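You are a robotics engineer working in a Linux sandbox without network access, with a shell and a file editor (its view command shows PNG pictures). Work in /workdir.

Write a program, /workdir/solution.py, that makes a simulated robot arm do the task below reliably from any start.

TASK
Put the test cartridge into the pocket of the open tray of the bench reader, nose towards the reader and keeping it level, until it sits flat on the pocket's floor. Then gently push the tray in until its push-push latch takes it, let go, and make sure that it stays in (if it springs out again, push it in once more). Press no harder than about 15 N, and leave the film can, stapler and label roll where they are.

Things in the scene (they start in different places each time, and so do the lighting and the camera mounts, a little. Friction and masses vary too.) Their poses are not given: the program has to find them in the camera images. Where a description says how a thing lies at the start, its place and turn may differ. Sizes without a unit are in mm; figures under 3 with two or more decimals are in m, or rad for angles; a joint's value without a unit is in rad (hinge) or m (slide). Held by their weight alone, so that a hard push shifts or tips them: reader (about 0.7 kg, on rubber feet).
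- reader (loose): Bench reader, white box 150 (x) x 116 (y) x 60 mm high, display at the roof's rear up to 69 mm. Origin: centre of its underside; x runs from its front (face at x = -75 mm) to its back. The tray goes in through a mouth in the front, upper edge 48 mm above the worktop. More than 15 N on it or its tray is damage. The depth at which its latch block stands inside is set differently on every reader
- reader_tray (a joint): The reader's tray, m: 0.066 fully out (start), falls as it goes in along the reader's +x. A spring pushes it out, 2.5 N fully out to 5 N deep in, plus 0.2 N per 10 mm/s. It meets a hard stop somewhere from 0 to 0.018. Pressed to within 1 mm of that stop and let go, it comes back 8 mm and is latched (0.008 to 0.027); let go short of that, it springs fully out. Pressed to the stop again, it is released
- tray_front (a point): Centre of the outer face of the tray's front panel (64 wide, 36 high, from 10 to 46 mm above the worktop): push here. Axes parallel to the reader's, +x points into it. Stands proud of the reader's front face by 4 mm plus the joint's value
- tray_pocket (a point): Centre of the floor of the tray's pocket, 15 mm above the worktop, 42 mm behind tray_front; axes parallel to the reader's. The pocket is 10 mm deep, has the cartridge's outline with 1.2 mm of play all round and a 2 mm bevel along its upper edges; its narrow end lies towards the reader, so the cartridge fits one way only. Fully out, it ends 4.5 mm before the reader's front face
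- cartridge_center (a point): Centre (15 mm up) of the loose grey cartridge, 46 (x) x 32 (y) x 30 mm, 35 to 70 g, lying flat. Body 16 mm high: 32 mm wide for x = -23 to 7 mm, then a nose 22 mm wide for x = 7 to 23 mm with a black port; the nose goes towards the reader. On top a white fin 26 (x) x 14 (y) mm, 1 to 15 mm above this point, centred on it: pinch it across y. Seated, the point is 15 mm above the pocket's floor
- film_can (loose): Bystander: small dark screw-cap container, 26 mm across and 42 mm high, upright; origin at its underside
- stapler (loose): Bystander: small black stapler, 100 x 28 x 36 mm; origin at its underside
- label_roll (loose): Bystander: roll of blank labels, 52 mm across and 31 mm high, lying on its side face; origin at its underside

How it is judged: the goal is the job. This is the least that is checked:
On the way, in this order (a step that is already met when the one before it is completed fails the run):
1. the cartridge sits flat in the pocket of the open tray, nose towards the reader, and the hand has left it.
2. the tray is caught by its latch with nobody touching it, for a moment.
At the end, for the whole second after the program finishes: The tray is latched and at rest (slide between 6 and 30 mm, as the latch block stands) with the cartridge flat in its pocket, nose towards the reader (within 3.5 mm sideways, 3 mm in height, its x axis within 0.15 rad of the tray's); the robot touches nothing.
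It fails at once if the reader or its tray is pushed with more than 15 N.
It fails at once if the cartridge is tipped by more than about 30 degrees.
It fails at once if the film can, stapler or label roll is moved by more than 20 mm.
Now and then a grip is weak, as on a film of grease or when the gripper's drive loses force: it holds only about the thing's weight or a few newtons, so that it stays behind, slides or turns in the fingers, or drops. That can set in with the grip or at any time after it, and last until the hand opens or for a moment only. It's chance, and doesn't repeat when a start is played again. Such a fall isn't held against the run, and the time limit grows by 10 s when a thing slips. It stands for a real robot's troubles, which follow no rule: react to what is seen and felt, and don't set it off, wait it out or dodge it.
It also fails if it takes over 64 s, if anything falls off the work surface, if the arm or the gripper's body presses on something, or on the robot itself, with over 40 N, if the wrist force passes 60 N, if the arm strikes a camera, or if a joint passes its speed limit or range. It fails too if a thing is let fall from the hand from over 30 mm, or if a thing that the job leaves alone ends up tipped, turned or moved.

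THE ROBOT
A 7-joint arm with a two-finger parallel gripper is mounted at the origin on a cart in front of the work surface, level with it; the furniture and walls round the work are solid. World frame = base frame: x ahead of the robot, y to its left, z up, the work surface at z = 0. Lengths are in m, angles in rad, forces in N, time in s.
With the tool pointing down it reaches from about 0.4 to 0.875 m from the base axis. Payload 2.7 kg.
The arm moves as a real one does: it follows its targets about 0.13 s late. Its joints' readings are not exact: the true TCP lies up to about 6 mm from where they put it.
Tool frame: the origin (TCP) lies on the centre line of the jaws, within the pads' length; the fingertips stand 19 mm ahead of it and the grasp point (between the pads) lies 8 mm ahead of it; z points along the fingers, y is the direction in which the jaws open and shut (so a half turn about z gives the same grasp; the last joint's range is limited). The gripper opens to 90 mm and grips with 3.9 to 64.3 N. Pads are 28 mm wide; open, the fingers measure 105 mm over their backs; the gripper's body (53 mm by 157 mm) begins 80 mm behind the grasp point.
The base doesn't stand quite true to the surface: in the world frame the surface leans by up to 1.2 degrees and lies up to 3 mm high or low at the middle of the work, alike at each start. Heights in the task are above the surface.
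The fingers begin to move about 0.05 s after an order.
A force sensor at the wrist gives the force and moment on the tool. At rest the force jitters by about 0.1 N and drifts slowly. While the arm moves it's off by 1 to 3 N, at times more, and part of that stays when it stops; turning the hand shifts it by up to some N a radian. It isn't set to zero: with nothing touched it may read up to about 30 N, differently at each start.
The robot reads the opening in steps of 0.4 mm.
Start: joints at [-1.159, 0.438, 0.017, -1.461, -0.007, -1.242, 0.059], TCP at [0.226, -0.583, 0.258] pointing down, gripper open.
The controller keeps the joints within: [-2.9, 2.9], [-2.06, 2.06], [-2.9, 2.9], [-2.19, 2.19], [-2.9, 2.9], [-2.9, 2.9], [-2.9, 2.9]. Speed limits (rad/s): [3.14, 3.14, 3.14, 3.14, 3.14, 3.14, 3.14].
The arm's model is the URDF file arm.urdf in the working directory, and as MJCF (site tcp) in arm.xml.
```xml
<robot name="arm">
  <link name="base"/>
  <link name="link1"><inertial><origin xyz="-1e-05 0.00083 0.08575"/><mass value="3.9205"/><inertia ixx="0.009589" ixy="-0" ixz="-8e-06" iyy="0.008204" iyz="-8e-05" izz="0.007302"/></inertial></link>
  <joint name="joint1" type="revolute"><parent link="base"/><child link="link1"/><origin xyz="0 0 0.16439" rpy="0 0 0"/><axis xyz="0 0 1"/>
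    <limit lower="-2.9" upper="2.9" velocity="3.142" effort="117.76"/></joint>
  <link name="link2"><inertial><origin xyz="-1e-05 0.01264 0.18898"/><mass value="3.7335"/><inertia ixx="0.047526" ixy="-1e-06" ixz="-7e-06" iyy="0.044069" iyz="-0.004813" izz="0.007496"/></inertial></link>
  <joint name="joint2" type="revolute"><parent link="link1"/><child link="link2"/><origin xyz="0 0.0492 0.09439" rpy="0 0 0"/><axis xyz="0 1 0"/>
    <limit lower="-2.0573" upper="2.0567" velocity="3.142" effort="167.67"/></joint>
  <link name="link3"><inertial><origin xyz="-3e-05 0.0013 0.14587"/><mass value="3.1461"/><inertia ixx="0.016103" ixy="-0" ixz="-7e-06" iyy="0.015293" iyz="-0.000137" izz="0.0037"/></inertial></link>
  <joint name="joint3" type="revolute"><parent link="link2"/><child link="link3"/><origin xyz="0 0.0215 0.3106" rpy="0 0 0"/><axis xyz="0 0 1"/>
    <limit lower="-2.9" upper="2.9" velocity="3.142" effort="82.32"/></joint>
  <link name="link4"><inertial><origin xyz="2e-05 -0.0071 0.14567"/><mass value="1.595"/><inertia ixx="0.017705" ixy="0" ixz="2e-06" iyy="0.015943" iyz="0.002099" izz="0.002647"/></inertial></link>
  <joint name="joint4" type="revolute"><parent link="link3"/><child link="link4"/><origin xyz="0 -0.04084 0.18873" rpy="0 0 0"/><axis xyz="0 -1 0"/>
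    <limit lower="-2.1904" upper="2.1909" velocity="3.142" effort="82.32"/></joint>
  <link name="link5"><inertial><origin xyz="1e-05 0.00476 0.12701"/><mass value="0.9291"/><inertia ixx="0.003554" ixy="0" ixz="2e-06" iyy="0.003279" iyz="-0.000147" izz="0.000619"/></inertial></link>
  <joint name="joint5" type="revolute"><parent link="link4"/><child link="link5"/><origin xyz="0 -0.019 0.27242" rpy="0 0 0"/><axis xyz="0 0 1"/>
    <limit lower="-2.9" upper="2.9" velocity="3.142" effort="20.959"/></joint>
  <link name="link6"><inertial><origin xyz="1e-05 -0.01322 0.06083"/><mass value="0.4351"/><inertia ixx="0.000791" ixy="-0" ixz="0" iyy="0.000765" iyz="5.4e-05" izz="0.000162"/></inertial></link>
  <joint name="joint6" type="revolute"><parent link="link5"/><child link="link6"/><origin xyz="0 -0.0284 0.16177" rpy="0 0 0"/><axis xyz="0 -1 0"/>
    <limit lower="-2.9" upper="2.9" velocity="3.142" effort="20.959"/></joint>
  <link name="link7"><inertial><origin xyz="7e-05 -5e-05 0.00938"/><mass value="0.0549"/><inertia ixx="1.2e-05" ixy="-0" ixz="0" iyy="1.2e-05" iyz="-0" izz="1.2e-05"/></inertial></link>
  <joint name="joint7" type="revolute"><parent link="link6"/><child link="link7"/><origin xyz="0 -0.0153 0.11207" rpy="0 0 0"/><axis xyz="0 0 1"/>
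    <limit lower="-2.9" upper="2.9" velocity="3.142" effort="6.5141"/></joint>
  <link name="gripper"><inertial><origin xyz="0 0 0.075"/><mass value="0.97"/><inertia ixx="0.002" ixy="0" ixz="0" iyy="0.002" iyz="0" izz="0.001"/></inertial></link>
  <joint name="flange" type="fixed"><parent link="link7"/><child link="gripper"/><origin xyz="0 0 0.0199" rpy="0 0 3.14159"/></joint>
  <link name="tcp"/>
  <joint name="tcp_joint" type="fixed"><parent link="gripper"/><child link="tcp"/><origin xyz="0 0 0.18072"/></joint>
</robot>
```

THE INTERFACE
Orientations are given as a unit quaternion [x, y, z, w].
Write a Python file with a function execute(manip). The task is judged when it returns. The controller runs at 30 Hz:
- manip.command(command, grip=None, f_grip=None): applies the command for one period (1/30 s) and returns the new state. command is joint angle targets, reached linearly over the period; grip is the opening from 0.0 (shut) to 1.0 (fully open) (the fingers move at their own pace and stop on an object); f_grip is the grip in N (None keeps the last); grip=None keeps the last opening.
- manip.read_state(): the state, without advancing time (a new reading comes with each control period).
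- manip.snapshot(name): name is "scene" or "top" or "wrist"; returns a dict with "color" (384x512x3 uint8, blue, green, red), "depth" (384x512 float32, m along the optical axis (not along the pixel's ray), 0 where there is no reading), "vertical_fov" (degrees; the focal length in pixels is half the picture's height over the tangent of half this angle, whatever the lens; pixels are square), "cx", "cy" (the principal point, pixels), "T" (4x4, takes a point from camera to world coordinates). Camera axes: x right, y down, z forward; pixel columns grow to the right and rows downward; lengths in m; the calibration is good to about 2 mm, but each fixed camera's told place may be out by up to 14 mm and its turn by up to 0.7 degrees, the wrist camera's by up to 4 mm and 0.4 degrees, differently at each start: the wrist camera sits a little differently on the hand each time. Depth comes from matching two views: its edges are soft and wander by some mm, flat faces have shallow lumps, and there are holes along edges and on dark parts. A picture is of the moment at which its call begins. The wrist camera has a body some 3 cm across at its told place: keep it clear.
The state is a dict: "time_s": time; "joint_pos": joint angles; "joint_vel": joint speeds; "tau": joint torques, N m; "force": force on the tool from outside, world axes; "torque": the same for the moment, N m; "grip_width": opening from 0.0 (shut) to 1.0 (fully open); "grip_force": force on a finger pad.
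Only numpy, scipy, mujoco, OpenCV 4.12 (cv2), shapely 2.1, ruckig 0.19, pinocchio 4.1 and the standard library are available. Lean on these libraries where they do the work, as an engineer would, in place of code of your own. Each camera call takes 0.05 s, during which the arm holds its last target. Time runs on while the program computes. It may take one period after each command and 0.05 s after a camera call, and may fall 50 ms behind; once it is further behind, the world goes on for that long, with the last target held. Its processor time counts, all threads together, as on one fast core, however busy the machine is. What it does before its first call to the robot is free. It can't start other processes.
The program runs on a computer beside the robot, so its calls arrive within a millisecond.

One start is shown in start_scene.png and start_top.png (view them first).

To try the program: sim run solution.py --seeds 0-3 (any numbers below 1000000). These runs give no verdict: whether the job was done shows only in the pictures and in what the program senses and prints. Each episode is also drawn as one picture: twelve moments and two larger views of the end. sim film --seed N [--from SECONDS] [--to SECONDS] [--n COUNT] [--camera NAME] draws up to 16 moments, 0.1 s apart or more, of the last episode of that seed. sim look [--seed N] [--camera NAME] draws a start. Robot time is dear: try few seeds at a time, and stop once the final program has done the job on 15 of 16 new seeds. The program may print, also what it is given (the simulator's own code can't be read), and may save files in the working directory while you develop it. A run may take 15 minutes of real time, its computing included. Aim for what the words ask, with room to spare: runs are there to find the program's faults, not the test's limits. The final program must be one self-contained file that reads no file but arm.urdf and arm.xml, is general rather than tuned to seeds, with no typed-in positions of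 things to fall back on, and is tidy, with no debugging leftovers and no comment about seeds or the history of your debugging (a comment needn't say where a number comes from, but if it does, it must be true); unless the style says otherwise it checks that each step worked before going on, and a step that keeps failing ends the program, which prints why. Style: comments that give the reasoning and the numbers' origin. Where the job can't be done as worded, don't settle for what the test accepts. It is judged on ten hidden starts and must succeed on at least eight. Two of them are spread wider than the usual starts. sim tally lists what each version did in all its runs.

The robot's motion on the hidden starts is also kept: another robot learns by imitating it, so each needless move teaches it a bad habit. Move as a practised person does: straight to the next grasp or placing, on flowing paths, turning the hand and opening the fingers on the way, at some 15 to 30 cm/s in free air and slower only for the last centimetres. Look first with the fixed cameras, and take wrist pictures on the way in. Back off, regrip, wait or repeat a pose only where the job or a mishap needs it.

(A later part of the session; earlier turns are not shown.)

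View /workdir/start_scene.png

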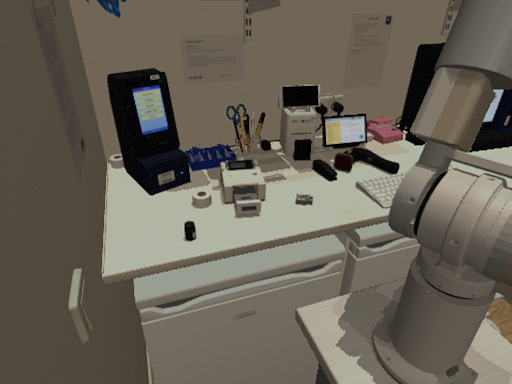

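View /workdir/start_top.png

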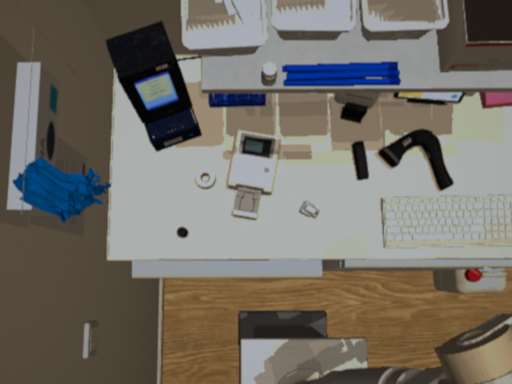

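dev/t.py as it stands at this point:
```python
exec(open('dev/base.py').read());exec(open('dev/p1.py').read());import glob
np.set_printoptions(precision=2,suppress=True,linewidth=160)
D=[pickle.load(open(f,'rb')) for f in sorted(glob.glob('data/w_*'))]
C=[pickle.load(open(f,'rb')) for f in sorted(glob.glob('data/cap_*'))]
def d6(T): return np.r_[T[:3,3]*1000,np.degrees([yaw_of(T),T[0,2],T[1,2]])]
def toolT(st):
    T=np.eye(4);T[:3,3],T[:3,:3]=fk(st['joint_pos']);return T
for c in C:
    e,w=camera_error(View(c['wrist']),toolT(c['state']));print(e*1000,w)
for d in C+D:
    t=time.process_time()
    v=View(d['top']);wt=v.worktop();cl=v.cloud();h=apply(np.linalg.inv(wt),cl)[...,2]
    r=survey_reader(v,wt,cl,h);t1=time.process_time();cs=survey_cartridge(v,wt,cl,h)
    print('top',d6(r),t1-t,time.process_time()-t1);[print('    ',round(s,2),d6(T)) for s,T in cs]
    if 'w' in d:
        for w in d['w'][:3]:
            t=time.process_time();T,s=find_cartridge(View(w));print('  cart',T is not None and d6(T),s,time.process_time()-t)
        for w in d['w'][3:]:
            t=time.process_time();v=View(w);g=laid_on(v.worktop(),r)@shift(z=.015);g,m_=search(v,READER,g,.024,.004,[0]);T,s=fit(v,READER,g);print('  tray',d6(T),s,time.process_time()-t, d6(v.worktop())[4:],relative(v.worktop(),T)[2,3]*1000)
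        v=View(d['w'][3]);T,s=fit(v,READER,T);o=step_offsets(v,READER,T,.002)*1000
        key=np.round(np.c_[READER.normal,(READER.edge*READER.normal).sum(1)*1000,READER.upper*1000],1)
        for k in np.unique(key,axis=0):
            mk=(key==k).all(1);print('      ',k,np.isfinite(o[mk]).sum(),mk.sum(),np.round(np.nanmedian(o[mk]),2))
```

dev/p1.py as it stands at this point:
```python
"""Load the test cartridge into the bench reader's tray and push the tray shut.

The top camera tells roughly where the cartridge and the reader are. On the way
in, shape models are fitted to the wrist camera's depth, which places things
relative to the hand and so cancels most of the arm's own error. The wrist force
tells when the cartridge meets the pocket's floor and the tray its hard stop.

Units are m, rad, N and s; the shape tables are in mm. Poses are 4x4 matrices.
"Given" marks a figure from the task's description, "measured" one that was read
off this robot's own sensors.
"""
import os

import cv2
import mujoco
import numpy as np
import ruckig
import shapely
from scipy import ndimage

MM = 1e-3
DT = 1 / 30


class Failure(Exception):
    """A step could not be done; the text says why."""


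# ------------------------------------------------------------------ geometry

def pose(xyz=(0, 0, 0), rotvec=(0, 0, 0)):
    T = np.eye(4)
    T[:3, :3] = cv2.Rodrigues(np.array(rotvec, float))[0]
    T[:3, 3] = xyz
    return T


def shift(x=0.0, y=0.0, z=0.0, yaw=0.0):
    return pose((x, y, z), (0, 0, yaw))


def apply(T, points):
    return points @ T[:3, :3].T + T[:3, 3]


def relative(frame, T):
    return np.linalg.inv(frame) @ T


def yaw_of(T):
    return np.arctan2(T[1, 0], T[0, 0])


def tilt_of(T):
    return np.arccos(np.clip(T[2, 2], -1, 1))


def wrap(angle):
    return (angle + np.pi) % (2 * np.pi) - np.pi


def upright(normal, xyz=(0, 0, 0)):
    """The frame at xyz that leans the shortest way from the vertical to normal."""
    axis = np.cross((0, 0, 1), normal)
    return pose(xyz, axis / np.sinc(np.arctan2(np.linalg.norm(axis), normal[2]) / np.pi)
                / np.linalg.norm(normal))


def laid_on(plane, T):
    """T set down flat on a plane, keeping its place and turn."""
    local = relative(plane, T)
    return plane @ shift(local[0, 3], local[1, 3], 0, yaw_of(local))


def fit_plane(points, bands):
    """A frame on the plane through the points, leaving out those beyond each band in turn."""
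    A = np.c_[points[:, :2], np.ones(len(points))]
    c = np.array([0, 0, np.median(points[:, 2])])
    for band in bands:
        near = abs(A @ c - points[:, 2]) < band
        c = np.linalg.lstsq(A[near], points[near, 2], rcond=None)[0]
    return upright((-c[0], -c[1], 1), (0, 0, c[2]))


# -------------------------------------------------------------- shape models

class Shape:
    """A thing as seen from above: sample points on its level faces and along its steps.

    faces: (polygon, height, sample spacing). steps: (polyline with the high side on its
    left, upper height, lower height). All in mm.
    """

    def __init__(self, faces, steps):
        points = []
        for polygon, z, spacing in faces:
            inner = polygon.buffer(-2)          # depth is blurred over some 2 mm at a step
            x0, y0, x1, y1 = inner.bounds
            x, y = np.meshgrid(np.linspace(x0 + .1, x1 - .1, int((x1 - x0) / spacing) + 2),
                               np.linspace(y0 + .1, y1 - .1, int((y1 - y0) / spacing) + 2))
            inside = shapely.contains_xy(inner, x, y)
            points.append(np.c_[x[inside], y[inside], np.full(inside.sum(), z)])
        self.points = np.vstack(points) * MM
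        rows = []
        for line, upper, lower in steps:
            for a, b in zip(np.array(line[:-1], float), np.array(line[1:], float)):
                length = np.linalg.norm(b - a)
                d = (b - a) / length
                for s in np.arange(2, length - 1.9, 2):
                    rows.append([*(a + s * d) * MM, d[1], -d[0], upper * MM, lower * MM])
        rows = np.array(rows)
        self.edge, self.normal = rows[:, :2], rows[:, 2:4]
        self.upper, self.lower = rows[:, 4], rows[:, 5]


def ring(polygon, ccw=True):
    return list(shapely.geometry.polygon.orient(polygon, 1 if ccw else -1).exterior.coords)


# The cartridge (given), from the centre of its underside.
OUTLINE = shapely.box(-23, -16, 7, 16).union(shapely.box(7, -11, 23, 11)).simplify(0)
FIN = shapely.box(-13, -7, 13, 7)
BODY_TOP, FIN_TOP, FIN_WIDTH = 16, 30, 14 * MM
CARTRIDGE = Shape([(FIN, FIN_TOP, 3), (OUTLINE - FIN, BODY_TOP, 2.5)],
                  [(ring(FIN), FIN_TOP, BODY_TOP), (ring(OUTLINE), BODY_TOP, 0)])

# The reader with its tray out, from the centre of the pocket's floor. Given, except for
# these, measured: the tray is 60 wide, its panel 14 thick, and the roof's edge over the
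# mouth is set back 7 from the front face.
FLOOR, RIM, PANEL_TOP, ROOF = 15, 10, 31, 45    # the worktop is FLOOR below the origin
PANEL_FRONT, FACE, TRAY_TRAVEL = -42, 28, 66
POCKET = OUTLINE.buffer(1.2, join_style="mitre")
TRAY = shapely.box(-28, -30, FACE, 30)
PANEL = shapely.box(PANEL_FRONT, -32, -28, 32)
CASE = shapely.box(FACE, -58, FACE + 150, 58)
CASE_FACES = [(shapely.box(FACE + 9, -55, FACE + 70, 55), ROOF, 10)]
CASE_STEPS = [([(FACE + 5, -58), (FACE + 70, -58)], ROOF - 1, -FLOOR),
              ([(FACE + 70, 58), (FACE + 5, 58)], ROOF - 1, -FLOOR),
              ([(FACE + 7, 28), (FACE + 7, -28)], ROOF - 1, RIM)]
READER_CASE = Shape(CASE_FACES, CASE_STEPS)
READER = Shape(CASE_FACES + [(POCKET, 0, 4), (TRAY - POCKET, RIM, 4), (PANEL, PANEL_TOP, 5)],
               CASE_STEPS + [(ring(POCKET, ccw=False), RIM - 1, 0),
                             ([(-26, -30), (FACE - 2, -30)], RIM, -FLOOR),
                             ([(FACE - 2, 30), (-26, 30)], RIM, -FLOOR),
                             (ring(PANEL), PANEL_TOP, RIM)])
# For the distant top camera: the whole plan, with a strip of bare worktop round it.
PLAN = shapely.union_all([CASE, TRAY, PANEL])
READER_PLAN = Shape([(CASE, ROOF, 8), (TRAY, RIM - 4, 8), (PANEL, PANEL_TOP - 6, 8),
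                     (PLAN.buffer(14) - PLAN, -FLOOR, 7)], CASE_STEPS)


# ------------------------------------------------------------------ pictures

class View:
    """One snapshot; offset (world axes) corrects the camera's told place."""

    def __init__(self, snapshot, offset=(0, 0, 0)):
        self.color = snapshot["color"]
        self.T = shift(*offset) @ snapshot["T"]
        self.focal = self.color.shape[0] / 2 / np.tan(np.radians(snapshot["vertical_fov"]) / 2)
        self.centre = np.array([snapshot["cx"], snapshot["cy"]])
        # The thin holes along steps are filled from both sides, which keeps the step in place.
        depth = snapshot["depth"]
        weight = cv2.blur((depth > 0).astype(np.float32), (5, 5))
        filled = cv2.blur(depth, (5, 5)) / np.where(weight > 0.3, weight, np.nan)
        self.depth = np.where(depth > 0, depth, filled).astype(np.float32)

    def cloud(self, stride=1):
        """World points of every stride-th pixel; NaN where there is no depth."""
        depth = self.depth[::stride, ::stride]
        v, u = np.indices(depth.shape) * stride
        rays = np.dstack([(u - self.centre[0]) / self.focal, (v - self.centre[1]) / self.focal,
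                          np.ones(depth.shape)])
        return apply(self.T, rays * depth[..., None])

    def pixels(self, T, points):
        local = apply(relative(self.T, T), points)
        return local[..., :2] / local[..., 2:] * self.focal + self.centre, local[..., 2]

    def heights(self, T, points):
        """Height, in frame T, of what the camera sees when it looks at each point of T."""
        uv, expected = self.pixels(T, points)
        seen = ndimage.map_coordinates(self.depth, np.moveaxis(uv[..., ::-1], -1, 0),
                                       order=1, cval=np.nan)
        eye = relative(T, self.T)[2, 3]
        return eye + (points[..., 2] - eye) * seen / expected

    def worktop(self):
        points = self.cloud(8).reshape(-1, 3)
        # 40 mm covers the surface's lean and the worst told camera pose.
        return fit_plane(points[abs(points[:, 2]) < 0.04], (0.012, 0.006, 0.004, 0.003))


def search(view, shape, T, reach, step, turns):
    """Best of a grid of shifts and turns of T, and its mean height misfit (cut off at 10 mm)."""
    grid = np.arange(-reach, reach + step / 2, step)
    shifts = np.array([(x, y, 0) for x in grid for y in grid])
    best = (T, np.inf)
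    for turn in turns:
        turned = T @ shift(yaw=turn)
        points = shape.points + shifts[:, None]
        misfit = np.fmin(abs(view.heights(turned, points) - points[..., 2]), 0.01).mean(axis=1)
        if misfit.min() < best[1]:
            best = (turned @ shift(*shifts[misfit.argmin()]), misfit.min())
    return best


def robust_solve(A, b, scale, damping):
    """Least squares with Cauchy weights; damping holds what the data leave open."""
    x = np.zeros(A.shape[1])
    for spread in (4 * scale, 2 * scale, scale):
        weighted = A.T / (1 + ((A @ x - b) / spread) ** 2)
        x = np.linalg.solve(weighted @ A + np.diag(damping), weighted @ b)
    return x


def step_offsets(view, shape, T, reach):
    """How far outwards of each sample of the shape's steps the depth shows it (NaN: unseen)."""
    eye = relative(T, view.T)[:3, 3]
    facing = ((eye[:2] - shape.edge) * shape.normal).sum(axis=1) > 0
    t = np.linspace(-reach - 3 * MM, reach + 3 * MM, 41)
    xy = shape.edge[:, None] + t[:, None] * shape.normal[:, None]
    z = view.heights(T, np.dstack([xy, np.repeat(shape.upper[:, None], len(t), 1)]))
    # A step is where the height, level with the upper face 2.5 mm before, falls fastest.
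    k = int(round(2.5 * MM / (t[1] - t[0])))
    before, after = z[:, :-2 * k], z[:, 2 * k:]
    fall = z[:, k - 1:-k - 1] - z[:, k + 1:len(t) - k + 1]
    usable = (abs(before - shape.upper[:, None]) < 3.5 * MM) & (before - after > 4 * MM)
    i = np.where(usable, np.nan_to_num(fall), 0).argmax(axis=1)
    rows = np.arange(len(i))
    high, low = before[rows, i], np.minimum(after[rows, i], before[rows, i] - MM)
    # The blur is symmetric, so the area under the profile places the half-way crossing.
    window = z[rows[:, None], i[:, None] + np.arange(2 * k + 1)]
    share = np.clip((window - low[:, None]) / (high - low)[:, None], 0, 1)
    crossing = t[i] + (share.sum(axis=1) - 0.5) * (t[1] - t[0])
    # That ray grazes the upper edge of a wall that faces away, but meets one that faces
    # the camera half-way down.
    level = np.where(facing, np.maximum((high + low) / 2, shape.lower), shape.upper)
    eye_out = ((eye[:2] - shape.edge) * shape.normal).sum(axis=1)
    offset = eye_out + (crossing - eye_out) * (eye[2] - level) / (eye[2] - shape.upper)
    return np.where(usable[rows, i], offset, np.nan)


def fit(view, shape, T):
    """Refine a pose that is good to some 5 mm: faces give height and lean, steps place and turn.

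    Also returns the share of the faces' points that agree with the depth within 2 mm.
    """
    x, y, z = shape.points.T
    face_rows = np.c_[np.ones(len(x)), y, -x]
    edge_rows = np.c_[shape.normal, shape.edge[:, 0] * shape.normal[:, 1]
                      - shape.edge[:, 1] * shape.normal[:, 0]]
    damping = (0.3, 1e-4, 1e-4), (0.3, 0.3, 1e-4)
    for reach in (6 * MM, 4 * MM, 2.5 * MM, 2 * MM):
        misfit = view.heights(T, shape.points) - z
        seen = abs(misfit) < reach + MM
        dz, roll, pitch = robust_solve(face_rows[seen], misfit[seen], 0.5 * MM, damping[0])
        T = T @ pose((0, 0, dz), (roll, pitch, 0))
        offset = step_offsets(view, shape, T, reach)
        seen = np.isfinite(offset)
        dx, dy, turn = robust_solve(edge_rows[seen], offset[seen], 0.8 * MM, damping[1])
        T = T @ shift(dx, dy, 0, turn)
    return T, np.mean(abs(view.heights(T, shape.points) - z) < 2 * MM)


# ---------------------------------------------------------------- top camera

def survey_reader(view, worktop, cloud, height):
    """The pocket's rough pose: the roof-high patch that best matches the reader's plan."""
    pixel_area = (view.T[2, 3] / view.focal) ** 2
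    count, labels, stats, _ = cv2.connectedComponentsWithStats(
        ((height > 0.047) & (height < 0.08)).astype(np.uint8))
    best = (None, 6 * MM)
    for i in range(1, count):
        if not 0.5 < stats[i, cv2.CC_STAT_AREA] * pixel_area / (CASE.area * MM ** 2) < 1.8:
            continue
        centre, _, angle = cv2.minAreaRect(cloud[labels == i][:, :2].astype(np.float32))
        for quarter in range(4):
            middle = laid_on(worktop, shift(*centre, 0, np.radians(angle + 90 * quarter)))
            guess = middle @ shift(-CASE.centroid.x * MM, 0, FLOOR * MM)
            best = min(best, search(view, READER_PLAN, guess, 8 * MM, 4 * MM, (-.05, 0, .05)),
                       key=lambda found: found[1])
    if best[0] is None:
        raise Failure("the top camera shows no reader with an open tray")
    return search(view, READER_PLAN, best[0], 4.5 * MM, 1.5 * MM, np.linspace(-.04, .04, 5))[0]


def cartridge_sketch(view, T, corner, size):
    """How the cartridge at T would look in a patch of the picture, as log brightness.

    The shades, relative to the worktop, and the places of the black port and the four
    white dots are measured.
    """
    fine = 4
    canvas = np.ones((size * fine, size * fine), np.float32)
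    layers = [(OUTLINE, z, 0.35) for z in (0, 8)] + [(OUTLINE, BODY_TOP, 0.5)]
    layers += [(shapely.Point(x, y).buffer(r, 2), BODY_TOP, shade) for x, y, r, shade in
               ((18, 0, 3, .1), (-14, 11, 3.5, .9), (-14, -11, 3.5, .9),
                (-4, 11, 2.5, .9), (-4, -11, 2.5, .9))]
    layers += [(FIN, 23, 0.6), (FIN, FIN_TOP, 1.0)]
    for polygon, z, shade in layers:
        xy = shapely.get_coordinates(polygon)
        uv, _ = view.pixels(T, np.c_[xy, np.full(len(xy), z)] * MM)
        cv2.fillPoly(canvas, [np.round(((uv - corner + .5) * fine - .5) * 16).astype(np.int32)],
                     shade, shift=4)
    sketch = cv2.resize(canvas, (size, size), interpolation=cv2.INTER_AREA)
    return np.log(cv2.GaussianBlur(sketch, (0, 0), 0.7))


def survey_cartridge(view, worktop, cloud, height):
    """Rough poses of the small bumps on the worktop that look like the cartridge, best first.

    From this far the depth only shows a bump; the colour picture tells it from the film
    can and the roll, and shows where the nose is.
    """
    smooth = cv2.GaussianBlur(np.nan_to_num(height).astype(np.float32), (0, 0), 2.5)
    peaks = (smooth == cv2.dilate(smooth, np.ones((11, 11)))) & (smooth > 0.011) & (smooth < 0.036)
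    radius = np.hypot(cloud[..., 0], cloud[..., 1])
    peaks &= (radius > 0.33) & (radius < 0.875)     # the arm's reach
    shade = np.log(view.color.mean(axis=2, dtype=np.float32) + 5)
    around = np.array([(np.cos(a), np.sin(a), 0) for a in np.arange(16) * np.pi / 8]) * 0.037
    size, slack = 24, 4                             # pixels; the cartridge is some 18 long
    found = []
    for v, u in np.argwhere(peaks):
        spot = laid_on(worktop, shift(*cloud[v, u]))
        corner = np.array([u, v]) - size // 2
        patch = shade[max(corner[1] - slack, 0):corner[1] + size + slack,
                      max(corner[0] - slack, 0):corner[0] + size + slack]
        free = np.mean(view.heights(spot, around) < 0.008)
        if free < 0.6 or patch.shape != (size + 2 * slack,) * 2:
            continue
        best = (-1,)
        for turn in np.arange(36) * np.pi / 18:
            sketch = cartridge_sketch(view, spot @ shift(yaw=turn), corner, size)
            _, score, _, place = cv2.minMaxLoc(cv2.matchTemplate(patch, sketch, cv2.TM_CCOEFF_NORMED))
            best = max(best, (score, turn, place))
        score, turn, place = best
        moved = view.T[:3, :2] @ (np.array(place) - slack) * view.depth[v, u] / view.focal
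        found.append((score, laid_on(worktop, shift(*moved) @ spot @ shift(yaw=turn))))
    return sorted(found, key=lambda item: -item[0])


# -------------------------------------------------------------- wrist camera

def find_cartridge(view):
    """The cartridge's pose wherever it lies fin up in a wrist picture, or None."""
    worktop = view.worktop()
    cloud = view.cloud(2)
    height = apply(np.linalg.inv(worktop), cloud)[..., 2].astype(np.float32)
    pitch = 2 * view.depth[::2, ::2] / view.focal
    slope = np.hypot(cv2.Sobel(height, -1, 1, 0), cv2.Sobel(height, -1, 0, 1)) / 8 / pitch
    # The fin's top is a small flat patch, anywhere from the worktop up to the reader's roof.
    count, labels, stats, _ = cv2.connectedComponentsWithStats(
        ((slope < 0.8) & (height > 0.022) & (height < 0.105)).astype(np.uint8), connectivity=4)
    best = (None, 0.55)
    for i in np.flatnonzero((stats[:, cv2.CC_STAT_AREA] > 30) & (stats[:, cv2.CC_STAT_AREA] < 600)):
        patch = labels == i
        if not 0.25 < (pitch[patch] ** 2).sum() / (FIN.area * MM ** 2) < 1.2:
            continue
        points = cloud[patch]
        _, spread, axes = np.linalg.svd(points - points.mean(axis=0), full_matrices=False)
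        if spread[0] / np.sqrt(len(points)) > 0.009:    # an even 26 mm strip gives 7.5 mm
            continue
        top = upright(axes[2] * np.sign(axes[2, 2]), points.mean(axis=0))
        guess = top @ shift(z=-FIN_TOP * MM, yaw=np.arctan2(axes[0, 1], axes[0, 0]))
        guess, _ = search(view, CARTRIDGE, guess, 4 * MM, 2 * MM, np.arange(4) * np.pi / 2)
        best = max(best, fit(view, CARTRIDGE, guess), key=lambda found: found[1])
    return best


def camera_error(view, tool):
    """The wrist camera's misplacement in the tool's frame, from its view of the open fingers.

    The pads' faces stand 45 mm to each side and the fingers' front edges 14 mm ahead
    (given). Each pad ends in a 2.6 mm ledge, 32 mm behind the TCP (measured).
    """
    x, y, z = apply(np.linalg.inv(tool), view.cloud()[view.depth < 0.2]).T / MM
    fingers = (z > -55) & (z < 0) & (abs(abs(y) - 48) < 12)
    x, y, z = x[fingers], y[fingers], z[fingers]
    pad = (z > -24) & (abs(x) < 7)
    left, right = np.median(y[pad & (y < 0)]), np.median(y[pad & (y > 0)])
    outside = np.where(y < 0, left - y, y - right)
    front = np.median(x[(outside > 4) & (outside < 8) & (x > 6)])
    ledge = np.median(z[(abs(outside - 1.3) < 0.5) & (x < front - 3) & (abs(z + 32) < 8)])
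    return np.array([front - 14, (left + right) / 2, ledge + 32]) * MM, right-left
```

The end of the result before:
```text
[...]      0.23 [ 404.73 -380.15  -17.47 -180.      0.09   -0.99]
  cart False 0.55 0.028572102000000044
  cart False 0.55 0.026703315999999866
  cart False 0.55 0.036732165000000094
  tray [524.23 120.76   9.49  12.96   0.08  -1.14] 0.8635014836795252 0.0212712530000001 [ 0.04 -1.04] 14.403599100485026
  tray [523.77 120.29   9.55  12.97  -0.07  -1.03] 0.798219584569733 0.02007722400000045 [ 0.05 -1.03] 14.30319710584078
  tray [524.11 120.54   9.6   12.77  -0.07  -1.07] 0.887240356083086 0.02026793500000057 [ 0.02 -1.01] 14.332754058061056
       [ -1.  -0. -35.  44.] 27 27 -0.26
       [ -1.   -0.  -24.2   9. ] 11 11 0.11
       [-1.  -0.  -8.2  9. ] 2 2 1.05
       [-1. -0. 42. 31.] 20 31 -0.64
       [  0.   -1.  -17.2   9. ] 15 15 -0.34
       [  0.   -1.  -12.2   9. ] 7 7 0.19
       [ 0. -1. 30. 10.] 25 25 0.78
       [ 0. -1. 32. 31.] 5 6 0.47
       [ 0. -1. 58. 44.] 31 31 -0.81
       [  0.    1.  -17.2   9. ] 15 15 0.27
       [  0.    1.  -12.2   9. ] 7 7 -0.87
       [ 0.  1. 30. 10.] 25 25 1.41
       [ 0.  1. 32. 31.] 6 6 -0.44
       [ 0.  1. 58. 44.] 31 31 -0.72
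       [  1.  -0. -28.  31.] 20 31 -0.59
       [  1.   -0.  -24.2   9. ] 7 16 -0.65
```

```bash
cd /workdir; cat > dev/t.py <<'E'
exec(open('dev/base.py').read())
np.set_printoptions(precision=2,suppress=True,linewidth=160)
def ik2(p,R,q,s,n=60):
    q=q.copy();J=np.zeros((6,7))
    for i in range(n):
        p0,R0=fk(q);mujoco.mj_comPos(m,dd);mujoco.mj_jacSite(m,dd,J[:3],J[3:],0)
        e=np.r_[p-p0,Rot.from_matrix(R@R0.T).as_rotvec()]
        A=np.vstack([J,[0,0,1,0,0,0,0]]);q+=np.linalg.solve(A.T@A+1e-6*np.eye(7),A.T@np.r_[e,s-q[2]])
    return q
for x,z in((.43,.04),(.43,.12),(.5,.04),(.5,.12),(.65,.04)):
    q=np.array([0,.438,0,-1.46,0,-1.24,0])
    for s in(0,.3,.6,.9,1.2):
        q=ik2(np.array([x,0,z]),down(0),q,s);print(x,z,s,q,dd.xpos[4], round(np.linalg.norm(np.array([x,0,z+.3127-.2588])),3))
q=np.array([0,.438,0,-1.46,0,-1.24,0])
print(ik2(np.array([.43,0,.04]),down(0),q,-.9))
E
python3 dev/t.py
```

```text
0.43 0.04 0 [ 0.08  0.4   0.   -2.17  0.   -0.57  0.08] [0.19 0.04 0.72] 0.44
0.43 0.04 0.3 [-0.18  0.36  0.3  -2.23 -0.2  -0.57  0.27] [ 0.19 -0.    0.72] 0.44
0.43 0.04 0.6 [-0.43  0.36  0.6  -2.29 -0.36 -0.58  0.45] [ 0.19 -0.05  0.72] 0.44
0.43 0.04 0.9 [-0.67  0.38  0.9  -2.34 -0.52 -0.62  0.63] [ 0.2  -0.1   0.71] 0.44
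0.43 0.04 1.2 [-0.89  0.45  1.2  -2.38 -0.68 -0.7   0.83] [ 0.2  -0.16  0.69] 0.44
0.43 0.12 0 [ 0.08  0.25  0.   -2.11 -0.   -0.78  0.08] [0.12 0.04 0.74] 0.464
0.43 0.12 0.3 [-0.18  0.21  0.3  -2.17 -0.09 -0.77  0.17] [0.12 0.01 0.74] 0.464
0.43 0.12 0.6 [-0.44  0.19  0.6  -2.21 -0.15 -0.78  0.26] [ 0.12 -0.02  0.74] 0.464
0.43 0.12 0.9 [-0.69  0.19  0.9  -2.26 -0.21 -0.78  0.35] [ 0.12 -0.04  0.74] 0.464
0.43 0.12 1.2 [-0.93  0.2   1.2  -2.29 -0.27 -0.8   0.45] [ 0.13 -0.08  0.74] 0.464
0.5 0.04 0 [ 0.07  0.49 -0.   -2.    0.   -0.65  0.07] [0.23 0.05 0.7 ] 0.509
0.5 0.04 0.3 [-0.18  0.46  0.3  -2.06 -0.22 -0.65  0.27] [ 0.23 -0.01  0.7 ] 0.509
0.5 0.04 0.6 [-0.42  0.46  0.6  -2.12 -0.41 -0.67  0.46] [ 0.24 -0.06  0.7 ] 0.509
0.5 0.04 0.9 [-0.65  0.5   0.9  -2.18 -0.59 -0.73  0.65] [ 0.24 -0.12  0.68] 0.509
0.5 0.04 1.2 [-0.86  0.6   1.2  -2.22 -0.78 -0.85  0.85] [ 0.25 -0.2   0.65] 0.509
0.5 0.12 0 [ 0.07  0.36  0.   -1.95  0.   -0.83  0.07] [0.18 0.04 0.73] 0.529
0.5 0.12 0.3 [-0.18  0.33  0.3  -2.   -0.13 -0.83  0.19] [0.18 0.   0.73] 0.529
0.5 0.12 0.6 [-0.42  0.32  0.6  -2.05 -0.24 -0.84  0.31] [ 0.18 -0.04  0.73] 0.529
0.5 0.12 0.9 [-0.66  0.33  0.9  -2.1  -0.34 -0.86  0.44] [ 0.18 -0.08  0.72] 0.529
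0.5 0.12 1.2 [-0.88  0.39  1.2  -2.14 -0.47 -0.91  0.59] [ 0.19 -0.14  0.71] 0.529
0.65 0.04 0 [ 0.05  0.7   0.   -1.59 -0.   -0.85  0.05] [0.32 0.05 0.64] 0.657
0.65 0.04 0.3 [-0.16  0.67  0.3  -1.66 -0.25 -0.85  0.25] [ 0.32 -0.02  0.64] 0.657
0.65 0.04 0.6 [-0.37  0.68  0.6  -1.72 -0.47 -0.89  0.43] [ 0.32 -0.08  0.63] 0.657
0.65 0.04 0.9 [-0.57  0.74  0.9  -1.77 -0.69 -0.98  0.61] [ 0.33 -0.16  0.61] 0.657
0.65 0.04 1.2 [-0.74  0.87  1.2  -1.82 -0.91 -1.13  0.78] [ 0.34 -0.23  0.55] 0.657
[ 0.72  0.76 -0.9  -1.99  0.84 -0.81 -0.68]
```

```bash
cd /workdir; python3 - <<'E'
s=open('dev/p1.py').read()
s=s.replace("the tray is 60 wide","the tray is 62 wide").replace("TRAY = shapely.box(-28, -30, FACE, 30)","TRAY = shapely.box(-28, -31, FACE, 31)")
s=s.replace("(-26, -30), (FACE - 2, -30)","(-26, -31), (FACE - 2, -31)").replace("(FACE - 2, 30), (-26, 30)","(FACE - 2, 31), (-26, 31)")
s=s.replace("(FACE + 5, -58), (FACE + 70, -58)","(FACE + 5, -57), (FACE + 70, -57)").replace("(FACE + 70, 58), (FACE + 5, 58)","(FACE + 70, 57), (FACE + 5, 57)")
s=s.replace("""its panel 14 thick, and the roof's edge over the
# mouth is set back 7 from the front face.""","""its panel 14 thick, the roof's rounded edges show 1
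# inside the case's, and its edge over the mouth is set back 7 from the front face.""")
a=s.index('def cartridge_sketch');b=s.index('    sketch = cv2.resize')
s=s[:a]+'''def cartridge_sketch(view, T, corner, size):
    """How the cartridge at T would look in a patch of the picture, as log brightness."""
    fine = 4
    canvas = np.ones((size * fine, size * fine), np.float32)
    uv, _ = view.pixels(T, PAINT_POINTS)
    uv = np.round(((uv - corner + .5) * fine - .5) * 16).astype(np.int32)
    for outline, (_, _, shade) in zip(np.split(uv, PAINT_ENDS[:-1]), PAINT):
        cv2.fillPoly(canvas, [outline], shade, shift=4)
'''+s[b:]
s=s.replace('''
# The reader with its tray out''','''# Its colours as layers (outline, height, brightness relative to the worktop), bottom first.
# The shades and the places of the black port and the four white dots are estimated from
# close pictures.
PAINT = ([(OUTLINE, 0, .35), (OUTLINE, 8, .35), (OUTLINE, BODY_TOP, .5)]
         + [(shapely.Point(x, y).buffer(r, 2), BODY_TOP, shade) for x, y, r, shade in
            ((18, 0, 3, .1), (-14, 11, 3.5, .9), (-14, -11, 3.5, .9),
             (-4, 11, 2.5, .9), (-4, -11, 2.5, .9))]
         + [(FIN, 23, .6), (FIN, FIN_TOP, 1.)])
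PAINT_POINTS = np.array([(*xy, z) for polygon, z, _ in PAINT for xy in ring(polygon)]) * MM
PAINT_ENDS = np.cumsum([len(ring(polygon)) for polygon, _, _ in PAINT])

# The reader with its tray out''',1)
s=s.replace("(height < 0.105)","(height < 0.125)").replace("anywhere from the worktop up to the reader's roof","anywhere from the worktop up to carrying height")
s=s.replace(" * MM, right-left"," * MM")
s=s.replace("""found[1])
    return best


def camera_error""","""found[1])
    return best[0]


def camera_error""")
s=s.replace("""    return sorted(found, key=lambda item: -item[0])""","""    return [T for _, T in sorted(found, key=lambda item: -item[0])]""")
s=s.replace("""    best = (T, np.inf)
    for turn in turns:
        turned = T @ shift(yaw=turn)
        points = shape.points + shifts[:, None]
""","""    points = shape.points[::1 + len(shape.points) // 200] + shifts[:, None]
    best = (T, np.inf)
    for turn in turns:
        turned = T @ shift(yaw=turn)
""")
open('dev/p1.py','w').write(s)
E
cat > dev/p2.py <<'E'


def find_pocket(view, guess, rough):
    """The pocket's pose in a wrist picture, or None. A rough guess may be 25 mm and 7 degrees out."""
    if rough:
        guess = laid_on(view.worktop(), guess) @ shift(z=FLOOR * MM)
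        guess, _ = search(view, READER, guess, 25 * MM, 5 * MM, (-.08, 0, .08))
        guess, _ = search(view, READER, guess, 3 * MM, 3 * MM, (-.04, 0, .04))
    pocket, agreement = fit(view, READER, guess)
    # The fingers and the cartridge may hide half of the tray.
    return pocket if agreement > 0.4 else None


def find_panel(view, pocket):
    """How far the tray stands out (its joint's value), from its panel's top; None if unseen."""
    case, _ = fit(view, READER_CASE, pocket)
    x, y = np.meshgrid(np.arange(PANEL_FRONT - 10, FACE + 3, 0.5), np.arange(-26, 27, 2))
    top = view.heights(case, np.dstack([x, y, np.full(x.shape, PANEL_TOP)]) * MM) / MM
    # Along each line: the first place where the worktop gives way to something panel-high.
    high = top > (PANEL_TOP - FLOOR) / 2
    edges = [x[0, i + 1] - 0.25 for row, up in zip(top, high)
             for i in np.flatnonzero(~up[:-8] & up[1:-7])[:1] if abs(row[i + 7] - PANEL_TOP) < 4]
    return (TRAY_TRAVEL - (np.median(edges) - PANEL_FRONT)) * MM if len(edges) > 4 else None


# -------------------------------------------------------------------- the arm

# Poses of "the hand" are at the TCP with x towards the wrist camera and z up the fingers.
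HAND_TO_TOOL = pose(rotvec=(np.pi, 0, 0))
JOINT_LIMITS = np.array([2.9, 2.06, 2.9, 2.19, 2.9, 2.9, 2.9]) - 0.02
JOINT_STEP = 2.7 * DT       # 86 % of the speed limit
FULL_OPENING = 90 * MM
FINGERTIP, FINGER_EDGE = 19 * MM, 14 * MM
LAG = 0.13                  # given
# Top speed, acceleration and jerk of a stroke.
TRAVEL, SHORT, GENTLE = (0.3, 0.8, 4.0), (0.2, 0.9, 6.0), (0.05, 0.3, 3.0)
TURN_RADIUS = 0.15          # a turn of 1 rad counts as 0.15 m of path, so 2 rad/s at most


class Stroke:
    """A jerk-limited rest-to-rest change of the arm's coordinates, with an optional bow."""

    def __init__(self, start, change, limits, bow):
        self.start, self.change, self.bow = start, change, bow
        self.length = max(np.linalg.norm(change[:3]),
                          TURN_RADIUS * np.linalg.norm(change[3:6]),
                          2 * TURN_RADIUS * abs(change[6]), 1e-6)
        request = ruckig.InputParameter(1)
        request.target_position = [self.length]
        request.max_velocity, request.max_acceleration, request.max_jerk = ([v] for v in limits)
        self.profile = ruckig.Trajectory(1)
        ruckig.Ruckig(1).calculate(request, self.profile)
        self.end = start + self.profile.duration

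    def at(self, time):
        s = self.profile.at_time(np.clip(time, self.start, self.end) - self.start)[0][0] / self.length
        return s * self.change + 4 * s * (1 - s) * self.bow


class Arm:
    """Moves the hand as a sum of overlapping strokes, so that corners are rounded and a
    correction from a picture blends into the motion under way.

    Coordinates: x, y, z, turn, lean about x and y, and the elbow's swivel (joint 3).
    """

    def __init__(self, manip, model):
        self.manip, self.model, self.data = manip, model, mujoco.MjData(model)
        self.state = manip.read_state()
        self.q = np.array(self.state["joint_pos"])
        self.base = self.coordinates(self.hand(), near=-np.pi / 2, swivel=self.q[2])
        self.strokes, self.clock = [], 0.0
        self.opening, self.grip_force = FULL_OPENING, None

    def forward(self, q):
        self.data.qpos[:] = q
        mujoco.mj_kinematics(self.model, self.data)
        T = shift(*self.data.site_xpos[0])
        T[:3, :3] = self.data.site_xmat[0].reshape(3, 3)
        return T @ HAND_TO_TOOL

    def inverse(self, c, q, iterations, limited=True):
        """Newton steps to coordinates c. A joint at its limit takes over from the swivel."""
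        target = pose(c[:3], (c[4], c[5], 0)) @ shift(yaw=c[3])
        J = np.zeros((7, 7))
        J[6, 2] = 0.01
        for _ in range(iterations):
            T = self.forward(q)
            mujoco.mj_comPos(self.model, self.data)
            mujoco.mj_jacSite(self.model, self.data, J[:3], J[3:6], 0)
            error = np.r_[target[:3, 3] - T[:3, 3],
                          cv2.Rodrigues(target[:3, :3] @ T[:3, :3].T)[0].ravel(),
                          0.01 * (c[6] - q[2])]
            H, g = J.T @ J + 1e-8 * np.eye(7), J.T @ error
            step = np.linalg.solve(H, g)
            over = limited & (abs(q + step) > JOINT_LIMITS)
            if over.any():
                step = np.linalg.solve(H + np.diag(100.0 * over),
                                       g + 100 * over * (np.sign(q) * JOINT_LIMITS - q))
            q = q + step * min(1, 0.5 / max(abs(step).max(), 1e-9))
        return q

    @staticmethod
    def coordinates(T, near, swivel):
        lean = upright(T[:3, 2])
        turn = near + wrap(yaw_of(relative(lean, T)) - near)
        return np.r_[T[:3, 3], turn, cv2.Rodrigues(lean[:3, :3])[0][:2, 0], swivel]

    def posture(self, T):
        """The turn (of the two ways round) and the least swivel that reach T with room to spare.

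        Swinging the elbow out lets the arm reach closer in, and covers the turns that the
        last joint's range leaves out.
        """
        bearing = np.arctan2(T[1, 3], T[0, 3])
        c = self.coordinates(T, bearing, 0)
        start = np.array([bearing, 0.45, 0, -2.0, 0, -0.65, bearing - c[3]])   # elbow up
        sides = dict.fromkeys((-1, 1), self.inverse(c, start, 8, limited=False))
        for amount in np.arange(0, 1.55, 0.1):
            for side in sides:
                c[6] = side * amount
                q = sides[side] = self.inverse(c, sides[side], 2, limited=False)
                if abs(q[3]) < JOINT_LIMITS[3] - 0.03 and abs(wrap(q[6])) < JOINT_LIMITS[6] - 0.13:
                    return c[3] + q[6] - wrap(q[6]), c[6]
        raise Failure(f"the arm cannot reach {np.round(T[:3, 3], 3)}")

    def hand(self):
        return self.forward(self.state["joint_pos"])

    def width(self):
        return self.state["grip_width"] * FULL_OPENING

    def goal(self):
        return self.base + sum(stroke.change for stroke in self.strokes)

    def remaining(self):
        return max([stroke.end for stroke in self.strokes], default=self.clock) - self.clock

    def move(self, T, limits, overlap=np.inf, posture=None):
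        """Add a stroke to T, starting `overlap` seconds before the others end, or else now."""
        begin = self.goal()
        end = self.coordinates(T, *(posture or begin[[3, 6]]))
        # A chord that would pass too near the base for the elbow is bowed outwards.
        middle = (begin[:2] + end[:2]) / 2
        wanted = min((np.hypot(*begin[:2]) + np.hypot(*end[:2])) / 2, 0.47)
        bow = np.r_[middle * max(wanted / np.hypot(*middle) - 1, 0), np.zeros(5)]
        start = self.clock + max(self.remaining() - overlap, 0)
        self.strokes.append(Stroke(start, end - begin, limits, bow))

    def tick(self, pace=1.0):
        self.clock += pace * DT
        c = self.base + sum(stroke.at(self.clock) for stroke in self.strokes)
        step = self.inverse(c, self.q, 2) - self.q
        self.q = self.q + step * min(1, JOINT_STEP / max(abs(step).max(), 1e-9))
        self.state = self.manip.command(self.q, self.opening / FULL_OPENING, self.grip_force)
        self.base = self.base + sum(s.change for s in self.strokes if s.end <= self.clock)
        self.strokes = [s for s in self.strokes if s.end > self.clock]

    def run(self, leave=0.0, until=None):
        """Go on until `leave` seconds of motion remain (negative: wait that long after its end).

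        Returns True as soon as until() holds; the strokes are then still under way.
        """
        for _ in range(int(np.ceil((self.remaining() - leave) / DT))):
            self.tick()
            if until and until():
                return True
        return False

    def brake(self):
        """Slow to rest along the path in 0.2 s and drop the rest of it."""
        for pace in np.linspace(1, 0, 7)[1:]:
            self.tick(pace)
        self.base = self.base + sum(stroke.at(self.clock) for stroke in self.strokes)
        self.strokes = []

    def stop_at_contact(self):
        """Take the target back to where the lagging hand is, so that it presses no further."""
        c = self.base + sum(stroke.at(self.clock) for stroke in self.strokes)
        self.base, self.strokes = np.r_[self.hand()[:3, 3], c[3:]], []


# -------------------------------------------------------------------- the job

# The hand on the cartridge: fingertips 3.5 mm above its body, leaving 10.5 mm of fin between
# the pads. The camera is always over the nose, since the last joint cannot turn it to the tail
# side at the reader.
GRASP = shift(z=(BODY_TOP + 3.5) * MM + FINGERTIP)
GRIP_FORCE = 14.0           # twenty times the heaviest cartridge's weight, and still a light touch
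OPEN = 30 * MM              # 8 mm to spare on each side of the fin
CARRY = 0.075               # underside above the worktop: clears the reader (69) and the film can
ATTEMPTS = 4


class Slipped(Exception):
    """The cartridge is no longer between the fingers."""


class Job:
    def __init__(self, manip, model):
        self.manip, self.arm = manip, Arm(manip, model)
        self.camera_error = np.zeros(3)
        self.pocket_is_rough = True
        self.pocket = self.held = None

    def look(self):
        tool = self.arm.hand() @ HAND_TO_TOOL
        return View(self.manip.snapshot("wrist"), -tool[:3, :3] @ self.camera_error)

    def force(self, direction):
        return float(np.dot(self.arm.state["force"], direction))

    def survey(self):
        """Calibrate the wrist camera, find the reader and return where the cartridge may be."""
        error = camera_error(self.look(), self.arm.hand() @ HAND_TO_TOOL)
        if not np.linalg.norm(error) < 8 * MM:      # twice what is given
            raise Failure("the wrist camera does not show the open fingers where they should be")
        self.camera_error = error
        view = View(self.manip.snapshot("top"))
        worktop, cloud = view.worktop(), view.cloud()
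        height = apply(np.linalg.inv(worktop), cloud)[..., 2]
        self.pocket = survey_reader(view, worktop, cloud, height)
        return survey_cartridge(view, worktop, cloud, height)

    def approach(self, guess):
        """Come down over a guessed pose and return the cartridge as seen on the way, or None."""
        arm = self.arm
        arm.opening = OPEN
        # From 8 mm behind, the fin shows ahead of the fingertips instead of beneath them.
        over = guess @ GRASP @ shift(x=-8 * MM)
        arm.move(shift(z=0.075) @ over, TRAVEL, 0.3, arm.posture(over))
        arm.move(shift(z=0.04) @ over, SHORT, 0.4)
        arm.run(leave=0.1)
        return find_cartridge(self.look())

    def first_sight(self, guesses):
        for guess in guesses[:3]:
            cartridge = self.approach(guess)
            if cartridge is not None:
                # The top camera's error is much the same at the reader as here.
                error = cartridge[:3, 3] - guess[:3, 3]
                if np.linalg.norm(error) < 0.04:
                    self.pocket = shift(*error) @ self.pocket
                return cartridge
            self.rise()
        raise Failure("the cartridge was not found")

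    def rise(self):
        """Lift the empty fingers straight up, clear of everything on the worktop."""
        hand = self.arm.hand()
        top = self.pocket[2, 3] + 0.11
        self.arm.move(shift(z=max(top - hand[2, 3], 0)) @ hand, SHORT)

    def find_again(self):
        """After a mishap: look from above where the hand is, then a little way round about."""
        arm = self.arm
        arm.opening = OPEN
        hand = arm.hand()
        self.rise()
        above = shift(z=arm.goal()[2] - hand[2, 3]) @ hand
        for x, y in ((0, 0), (-0.04, 0), (-0.04, 0.05), (-0.04, -0.05), (-0.11, 0)):
            if x or y:
                arm.move(above @ shift(x, y), TRAVEL)
            arm.run(leave=-0.1)
            cartridge = find_cartridge(self.look())
            if cartridge is not None:
                return cartridge
        raise Failure("the cartridge is lost, or does not lie fin up")

    def pick(self, cartridge):
        """Grip the fin. Raises Slipped if the fingers meet something or close on nothing."""
        arm = self.arm
        if tilt_of(cartridge) > np.radians(30):
            raise Failure("the cartridge lies tipped over")
        # Only a small correction can be made while coming down; else get over it first.
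        off = relative(cartridge @ GRASP, arm.hand())
        if np.hypot(*off[:2, 3]) > 0.035 or abs(yaw_of(off)) > 0.35:
            self.rise()
            cartridge = self.approach(cartridge)
            if cartridge is None:
                raise Slipped
        grasp = cartridge @ GRASP
        left = relative(grasp, shift(*arm.goal()[:3]))[2, 3]
        arm.move(grasp @ shift(z=left), SHORT)
        arm.move(grasp, SHORT, 0.35)
        free = self.force(grasp[:3, 2])
        if arm.run(leave=-LAG / 2, until=lambda: self.force(grasp[:3, 2]) - free > 6):
            arm.stop_at_contact()
            raise Slipped
        arm.opening, arm.grip_force = 0.0, GRIP_FORCE
        widths = [arm.width()]

        def shut():
            widths.append(arm.width())
            return len(widths) > 3 and widths[-4] < FIN_WIDTH + 5 * MM and np.ptp(widths[-3:]) < 0.2 * MM

        if not arm.run(leave=-1.5, until=shut) or abs(arm.width() - FIN_WIDTH) > 2.5 * MM:
            raise Slipped
        self.held = relative(arm.hand(), cartridge)
        # The pads have centred and squared it; only its height and place along them are kept.
        self.held = shift(self.held[0, 3], 0, self.held[2, 3])

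    def lost(self):
        return self.arm.width() < FIN_WIDTH - 4 * MM

    def carry_on(self, leave):
        if self.arm.run(leave, until=self.lost):
            self.arm.brake()
            raise Slipped

    def over_pocket(self, height, x=0.0):
        """The hand's pose that holds the cartridge level, `height` above the pocket's floor."""
        return self.pocket @ shift(x, 0, height) @ np.linalg.inv(self.held)

    def align(self):
        """Measure the pocket and the cartridge in the fingers in the same picture."""
        hand, view = self.arm.hand(), self.look()
        cartridge, agreement = fit(view, CARTRIDGE, hand @ self.held)
        if agreement < 0.45:
            cartridge = find_cartridge(view)
        if cartridge is None or np.linalg.norm(relative(hand @ self.held, cartridge)[:3, 3]) > 0.025:
            self.arm.brake()
            raise Slipped
        held = relative(hand, cartridge)
        # Flat pads leave it free only to slide along them and to pitch.
        self.held = pose(held[:3, 3], (0, np.arctan2(held[0, 2], held[2, 2]), 0))
        pocket = find_pocket(view, self.pocket, self.pocket_is_rough)
        if pocket is not None:
            self.pocket, self.pocket_is_rough = pocket, False
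        return pocket is not None

    def before_panel(self, slide):
        """The hand's pose with its fingers' edges on the panel of a tray standing out by `slide`.

        The fingertips are 24 mm above the worktop, a little below the panel's middle.
        """
        return self.pocket @ shift((PANEL_FRONT + TRAY_TRAVEL) * MM - slide - FINGER_EDGE, 0,
                                   (24 - FLOOR) * MM + FINGERTIP)

    def place(self):
        """Carry the gripped cartridge to the pocket, set it on the floor and open the fingers."""
        arm = self.arm
        hand = arm.hand()
        # From 10 mm back, the camera sees past the cartridge into the pocket.
        above = self.over_pocket(CARRY - FLOOR * MM, x=-0.01)
        arm.move(shift(z=max(above[2, 3] - hand[2, 3], 0.02)) @ hand, SHORT)
        # One posture, chosen for the pose nearest the base, serves for placing and pushing.
        arm.move(above, TRAVEL, 0.4, arm.posture(self.before_panel((TRAY_TRAVEL + 12) * MM)))
        self.carry_on(leave=0.2)
        if not self.align():
            self.carry_on(leave=-LAG)
            self.pocket_is_rough = True
            if not self.align():
                raise Failure("the wrist camera does not show the tray's pocket")
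        arm.move(self.over_pocket(CARRY - FLOOR * MM), SHORT)
        arm.move(self.over_pocket((RIM + 8) * MM), SHORT, 0.35)
        self.carry_on(leave=0.1)
        for _ in range(3):
            self.align()
            if self.lower():
                arm.opening = OPEN - 4 * MM
                arm.run(leave=-1.0, until=lambda: arm.width() > FIN_WIDTH + 4 * MM)
                return
            print("the cartridge caught on the pocket's edge; lifting it to aim again")
            arm.move(self.over_pocket((RIM + 8) * MM), SHORT)
            self.carry_on(leave=-LAG)
        raise Failure("the cartridge does not go into the pocket")

    def lower(self):
        """Lower the cartridge until it bears on something; True if that is the pocket's floor."""
        arm, up = self.arm, self.pocket[:3, 2]
        arm.move(self.over_pocket((RIM + 8) * MM), SHORT)
        arm.move(self.over_pocket(3 * MM), (0.03, 0.3, 3.0), 0.15)
        arm.move(self.over_pocket(-3 * MM), (0.01, 0.3, 3.0), 0.15)
        self.carry_on(leave=arm.remaining() - 0.2)
        free = self.force(up)
        touched = arm.run(leave=-LAG, until=lambda: self.lost() or self.force(up) - free > 2.0)
        if touched:
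            arm.stop_at_contact()
        if self.lost():
            raise Slipped
        if relative(self.pocket, arm.hand() @ self.held)[2, 3] > 2.5 * MM:
            # It stopped early: on the rim, or else it has slid down in the fingers.
            self.align()
        return relative(self.pocket, arm.hand() @ self.held)[2, 3] < 2.5 * MM

    def is_seated(self, cartridge):
        """Within the pocket's play, plus about 1 mm of measuring error."""
        local = relative(self.pocket, cartridge)
        return (np.hypot(*local[:2, 3]) < 3 * MM and abs(local[2, 3]) < 2 * MM
                and abs(yaw_of(local)) < 0.12 and tilt_of(local) < 0.06)

    def withdraw(self):
        """Lift off the fin and set out for the panel; returns the cartridge as seen on the way."""
        arm = self.arm
        clear = (PANEL_TOP + 8) * MM + FINGERTIP    # fingertips 8 mm over the panel and the fin
        local = relative(self.pocket, arm.hand())
        arm.move(shift(z=max(clear - local[2, 3], 0)) @ arm.hand(), SHORT)
        front = self.before_panel((TRAY_TRAVEL + 12) * MM)
        arm.move(front @ shift(z=clear - relative(self.pocket, front)[2, 3]), SHORT, 0.25)
        arm.run(leave=0.3)
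        view = self.look()
        pocket = find_pocket(view, self.pocket, self.pocket_is_rough)
        if pocket is not None:
            self.pocket, self.pocket_is_rough = pocket, False
        cartridge, agreement = fit(view, CARTRIDGE, self.pocket)
        return cartridge if agreement > 0.55 else find_cartridge(view)

    def load(self, cartridge):
        """Pick and place until the cartridge is seen seated, with the hand clear of it."""
        for _ in range(ATTEMPTS):
            try:
                if not self.is_seated(cartridge):
                    self.pick(cartridge)
                    self.place()
                cartridge = self.withdraw()
                if cartridge is not None and self.is_seated(cartridge):
                    return
                print("the cartridge is not seated; taking it again")
                self.arm.brake()
            except Slipped:
                print("the cartridge is not in the fingers; looking for it")
            cartridge = self.find_again()
        raise Failure(f"the cartridge was not seated in {ATTEMPTS} attempts")

    def press(self):
        """Push the tray to its hard stop and return how far it stood out there."""
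        arm, outwards = self.arm, -self.pocket[:3, 0]
        arm.move(self.before_panel(22 * MM), GENTLE, 0.15)
        arm.move(self.before_panel(-4 * MM), (0.01, 0.3, 3.0), 0.2)
        forces = []

        def slide():
            return relative(arm.hand(), self.before_panel(0))[0, 3]

        def stopped():
            forces.append(self.force(outwards))
            return slide() < 21 * MM and forces[-1] - np.median(forces[-10:-2]) > 1.5

        if arm.run(leave=-LAG, until=stopped):
            arm.stop_at_contact()
        return slide()

    def shut_tray(self):
        arm = self.arm
        arm.opening = 0.0
        arm.move(self.before_panel((TRAY_TRAVEL + 12) * MM), SHORT, 0.3)
        for _ in range(3):
            stop = self.press()
            # Latched, the tray comes back 8 mm and stays; if not, it follows the fingers.
            arm.move(self.before_panel(stop + 22 * MM), GENTLE)
            arm.run(leave=-0.3)
            slide = find_panel(self.look(), self.pocket)
            print(stop, slide)
            if slide is not None and slide < stop + 14 * MM:
                return
            print("the latch did not take the tray; pushing again")
        raise Failure("the tray does not stay in")


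def execute(manip):
    cv2.setNumThreads(1)    # all threads' time counts against the control period
    model = mujoco.MjModel.from_xml_path(os.path.join(os.path.dirname(__file__), "arm.xml"))
    job = Job(manip, model)
    try:
        job.load(job.first_sight(job.survey()))
        job.shut_tray()
        print("done: the cartridge is loaded and the tray is latched")
    except Failure as why:
        job.arm.brake()
        print("stopped:", why)
E
cat > dev/wrap.py <<'E'


import pickle as _pk, time as _tm
_execute=execute
def _d6(T): return None if T is None else np.round(np.r_[T[:3,3]*1000,np.degrees([yaw_of(T),T[0,2],T[1,2]])],1).tolist()
class _M:
    def __init__(s,m): s.m=m;s.log=[];s.snaps=[];s.ev=[]
    def read_state(s): return s.m.read_state()
    def command(s,q,g=None,f=None):
        st=s.m.command(q,g,f);s.log.append((q.copy(),g,st));return st
    def snapshot(s,n):
        st=s.m.read_state();r=s.m.snapshot(n);s.snaps.append((n,st,r));return r
def execute(manip):
    M=_M(manip)
    def tr(name):
        f=getattr(Job,name)
        def g(self,*a):
            t=manip.read_state()['time_s'];M.ev.append((name,t));r=f(self,*a);t1=manip.read_state()['time_s']
            x=''
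            if name=='survey': x=(np.round(self.camera_error*1000,1),_d6(r[0]),_d6(self.pocket))
            if name in('approach','find_again'): x=_d6(r)
            if name=='pick': x=(_d6(self.held),round(self.arm.width()*1000,1))
            if name=='align': x=(_d6(self.held),_d6(self.pocket),r)
            if name=='lower': x=(r,_d6(relative(self.pocket,self.arm.hand()@self.held)))
            if name=='withdraw': x=(r is not None and _d6(relative(self.pocket,r)),_d6(self.pocket))
            if name=='press': x=r
            M.job=self
            print('%.2f-%.2f'%(t,t1),name,x);return r
        setattr(Job,name,g)
    for n in('survey','approach','find_again','pick','align','lower','withdraw','press'):tr(n)
    try:_execute(M)
    finally:
        tag='%d'%(_tm.time_ns()//1000%10**10);print('log',tag)
        _pk.dump(dict(log=M.log,snaps=M.snaps,ev=M.ev,pocket=M.job.pocket,cam=M.job.camera_error),open('/workdir/data/r_%s.pkl'%tag,'wb'))
E
cat dev/p1.py dev/p2.py > solution.py; cat solution.py dev/wrap.py > devrun.py; sim run devrun.py --seeds 0-1
```

```text
seed 0: stopped at 12.24 s: the arm or the gripper's body pressed on something with over 40 N (arm wrist1 on wall_shelving_c0) (12.24 s, 0.78 s of it while the program computed)
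  peaks (forces smoothed over 0.04 s; joint_speed as a share of its limit): {'wrist_N': 2.18, 'joint_speed': 0.6}
  printed:
    0.00-0.88 survey (array([-2. ,  0.2, -1.1]), [530.3, -87.7, 4.8, 90.0, 0.0, -0.8], [640.0, 85.1, 22.1, 162.6, 0.0, -0.8])
    0.88-3.56 approach [525.3, -84.0, -7.3, 89.1, -0.1, -0.5]
    3.56-4.66 pick ([-0.3, 0.0, -38.3, 0.0, 0.0, 0.0], 14.1)
    the cartridge is not in the fingers; looking for it
    6.34-6.92 find_again [642.1, 56.7, -5.2, 95.0, -1.2, 0.0]
    6.92-8.21 approach [641.7, 57.8, -5.4, 94.8, -0.3, -0.8]
    6.92-9.18 pick ([1.0, 0.0, -38.3, 0.0, 0.0, 0.0], 14.1)
    the cartridge is not in the fingers; looking for it
    log 6050472383
seed 1: stopped at 10.53 s: the arm or the gripper's body pressed on something with over 40 N (arm wrist1 on wall_shelving_c0) (10.53 s, 0.85 s of it while the program computed)
  peaks (forces smoothed over 0.04 s; joint_speed as a share of its limit): {'wrist_N': 1.88, 'joint_speed': 0.65}
  printed:
    0.00-0.95 survey (array([-1.6, -3.6,  0.1]), [542.3, -120.7, -13.9, 150.0, 0.0, -1.0], [708.8, 185.8, 6.5, -162.6, 0.0, -1.0])
    0.95-3.60 approach [550.9, -135.4, -8.4, 148.9, -0.1, -1.5]
    3.60-4.60 pick ([0.1, 0.0, -38.2, 0.0, 0.0, 0.0], 14.1)
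    the cartridge is not in the fingers; looking for it
    8.32-8.87 find_again [736.8, 158.4, -4.2, 175.5, -0.7, -0.8]
    log 6047591468
seed 0 drawn, picture: /workdir/pics/film_9_0.png
seed 1 drawn, picture: /workdir/pics/film_9_1.png
2 run
```

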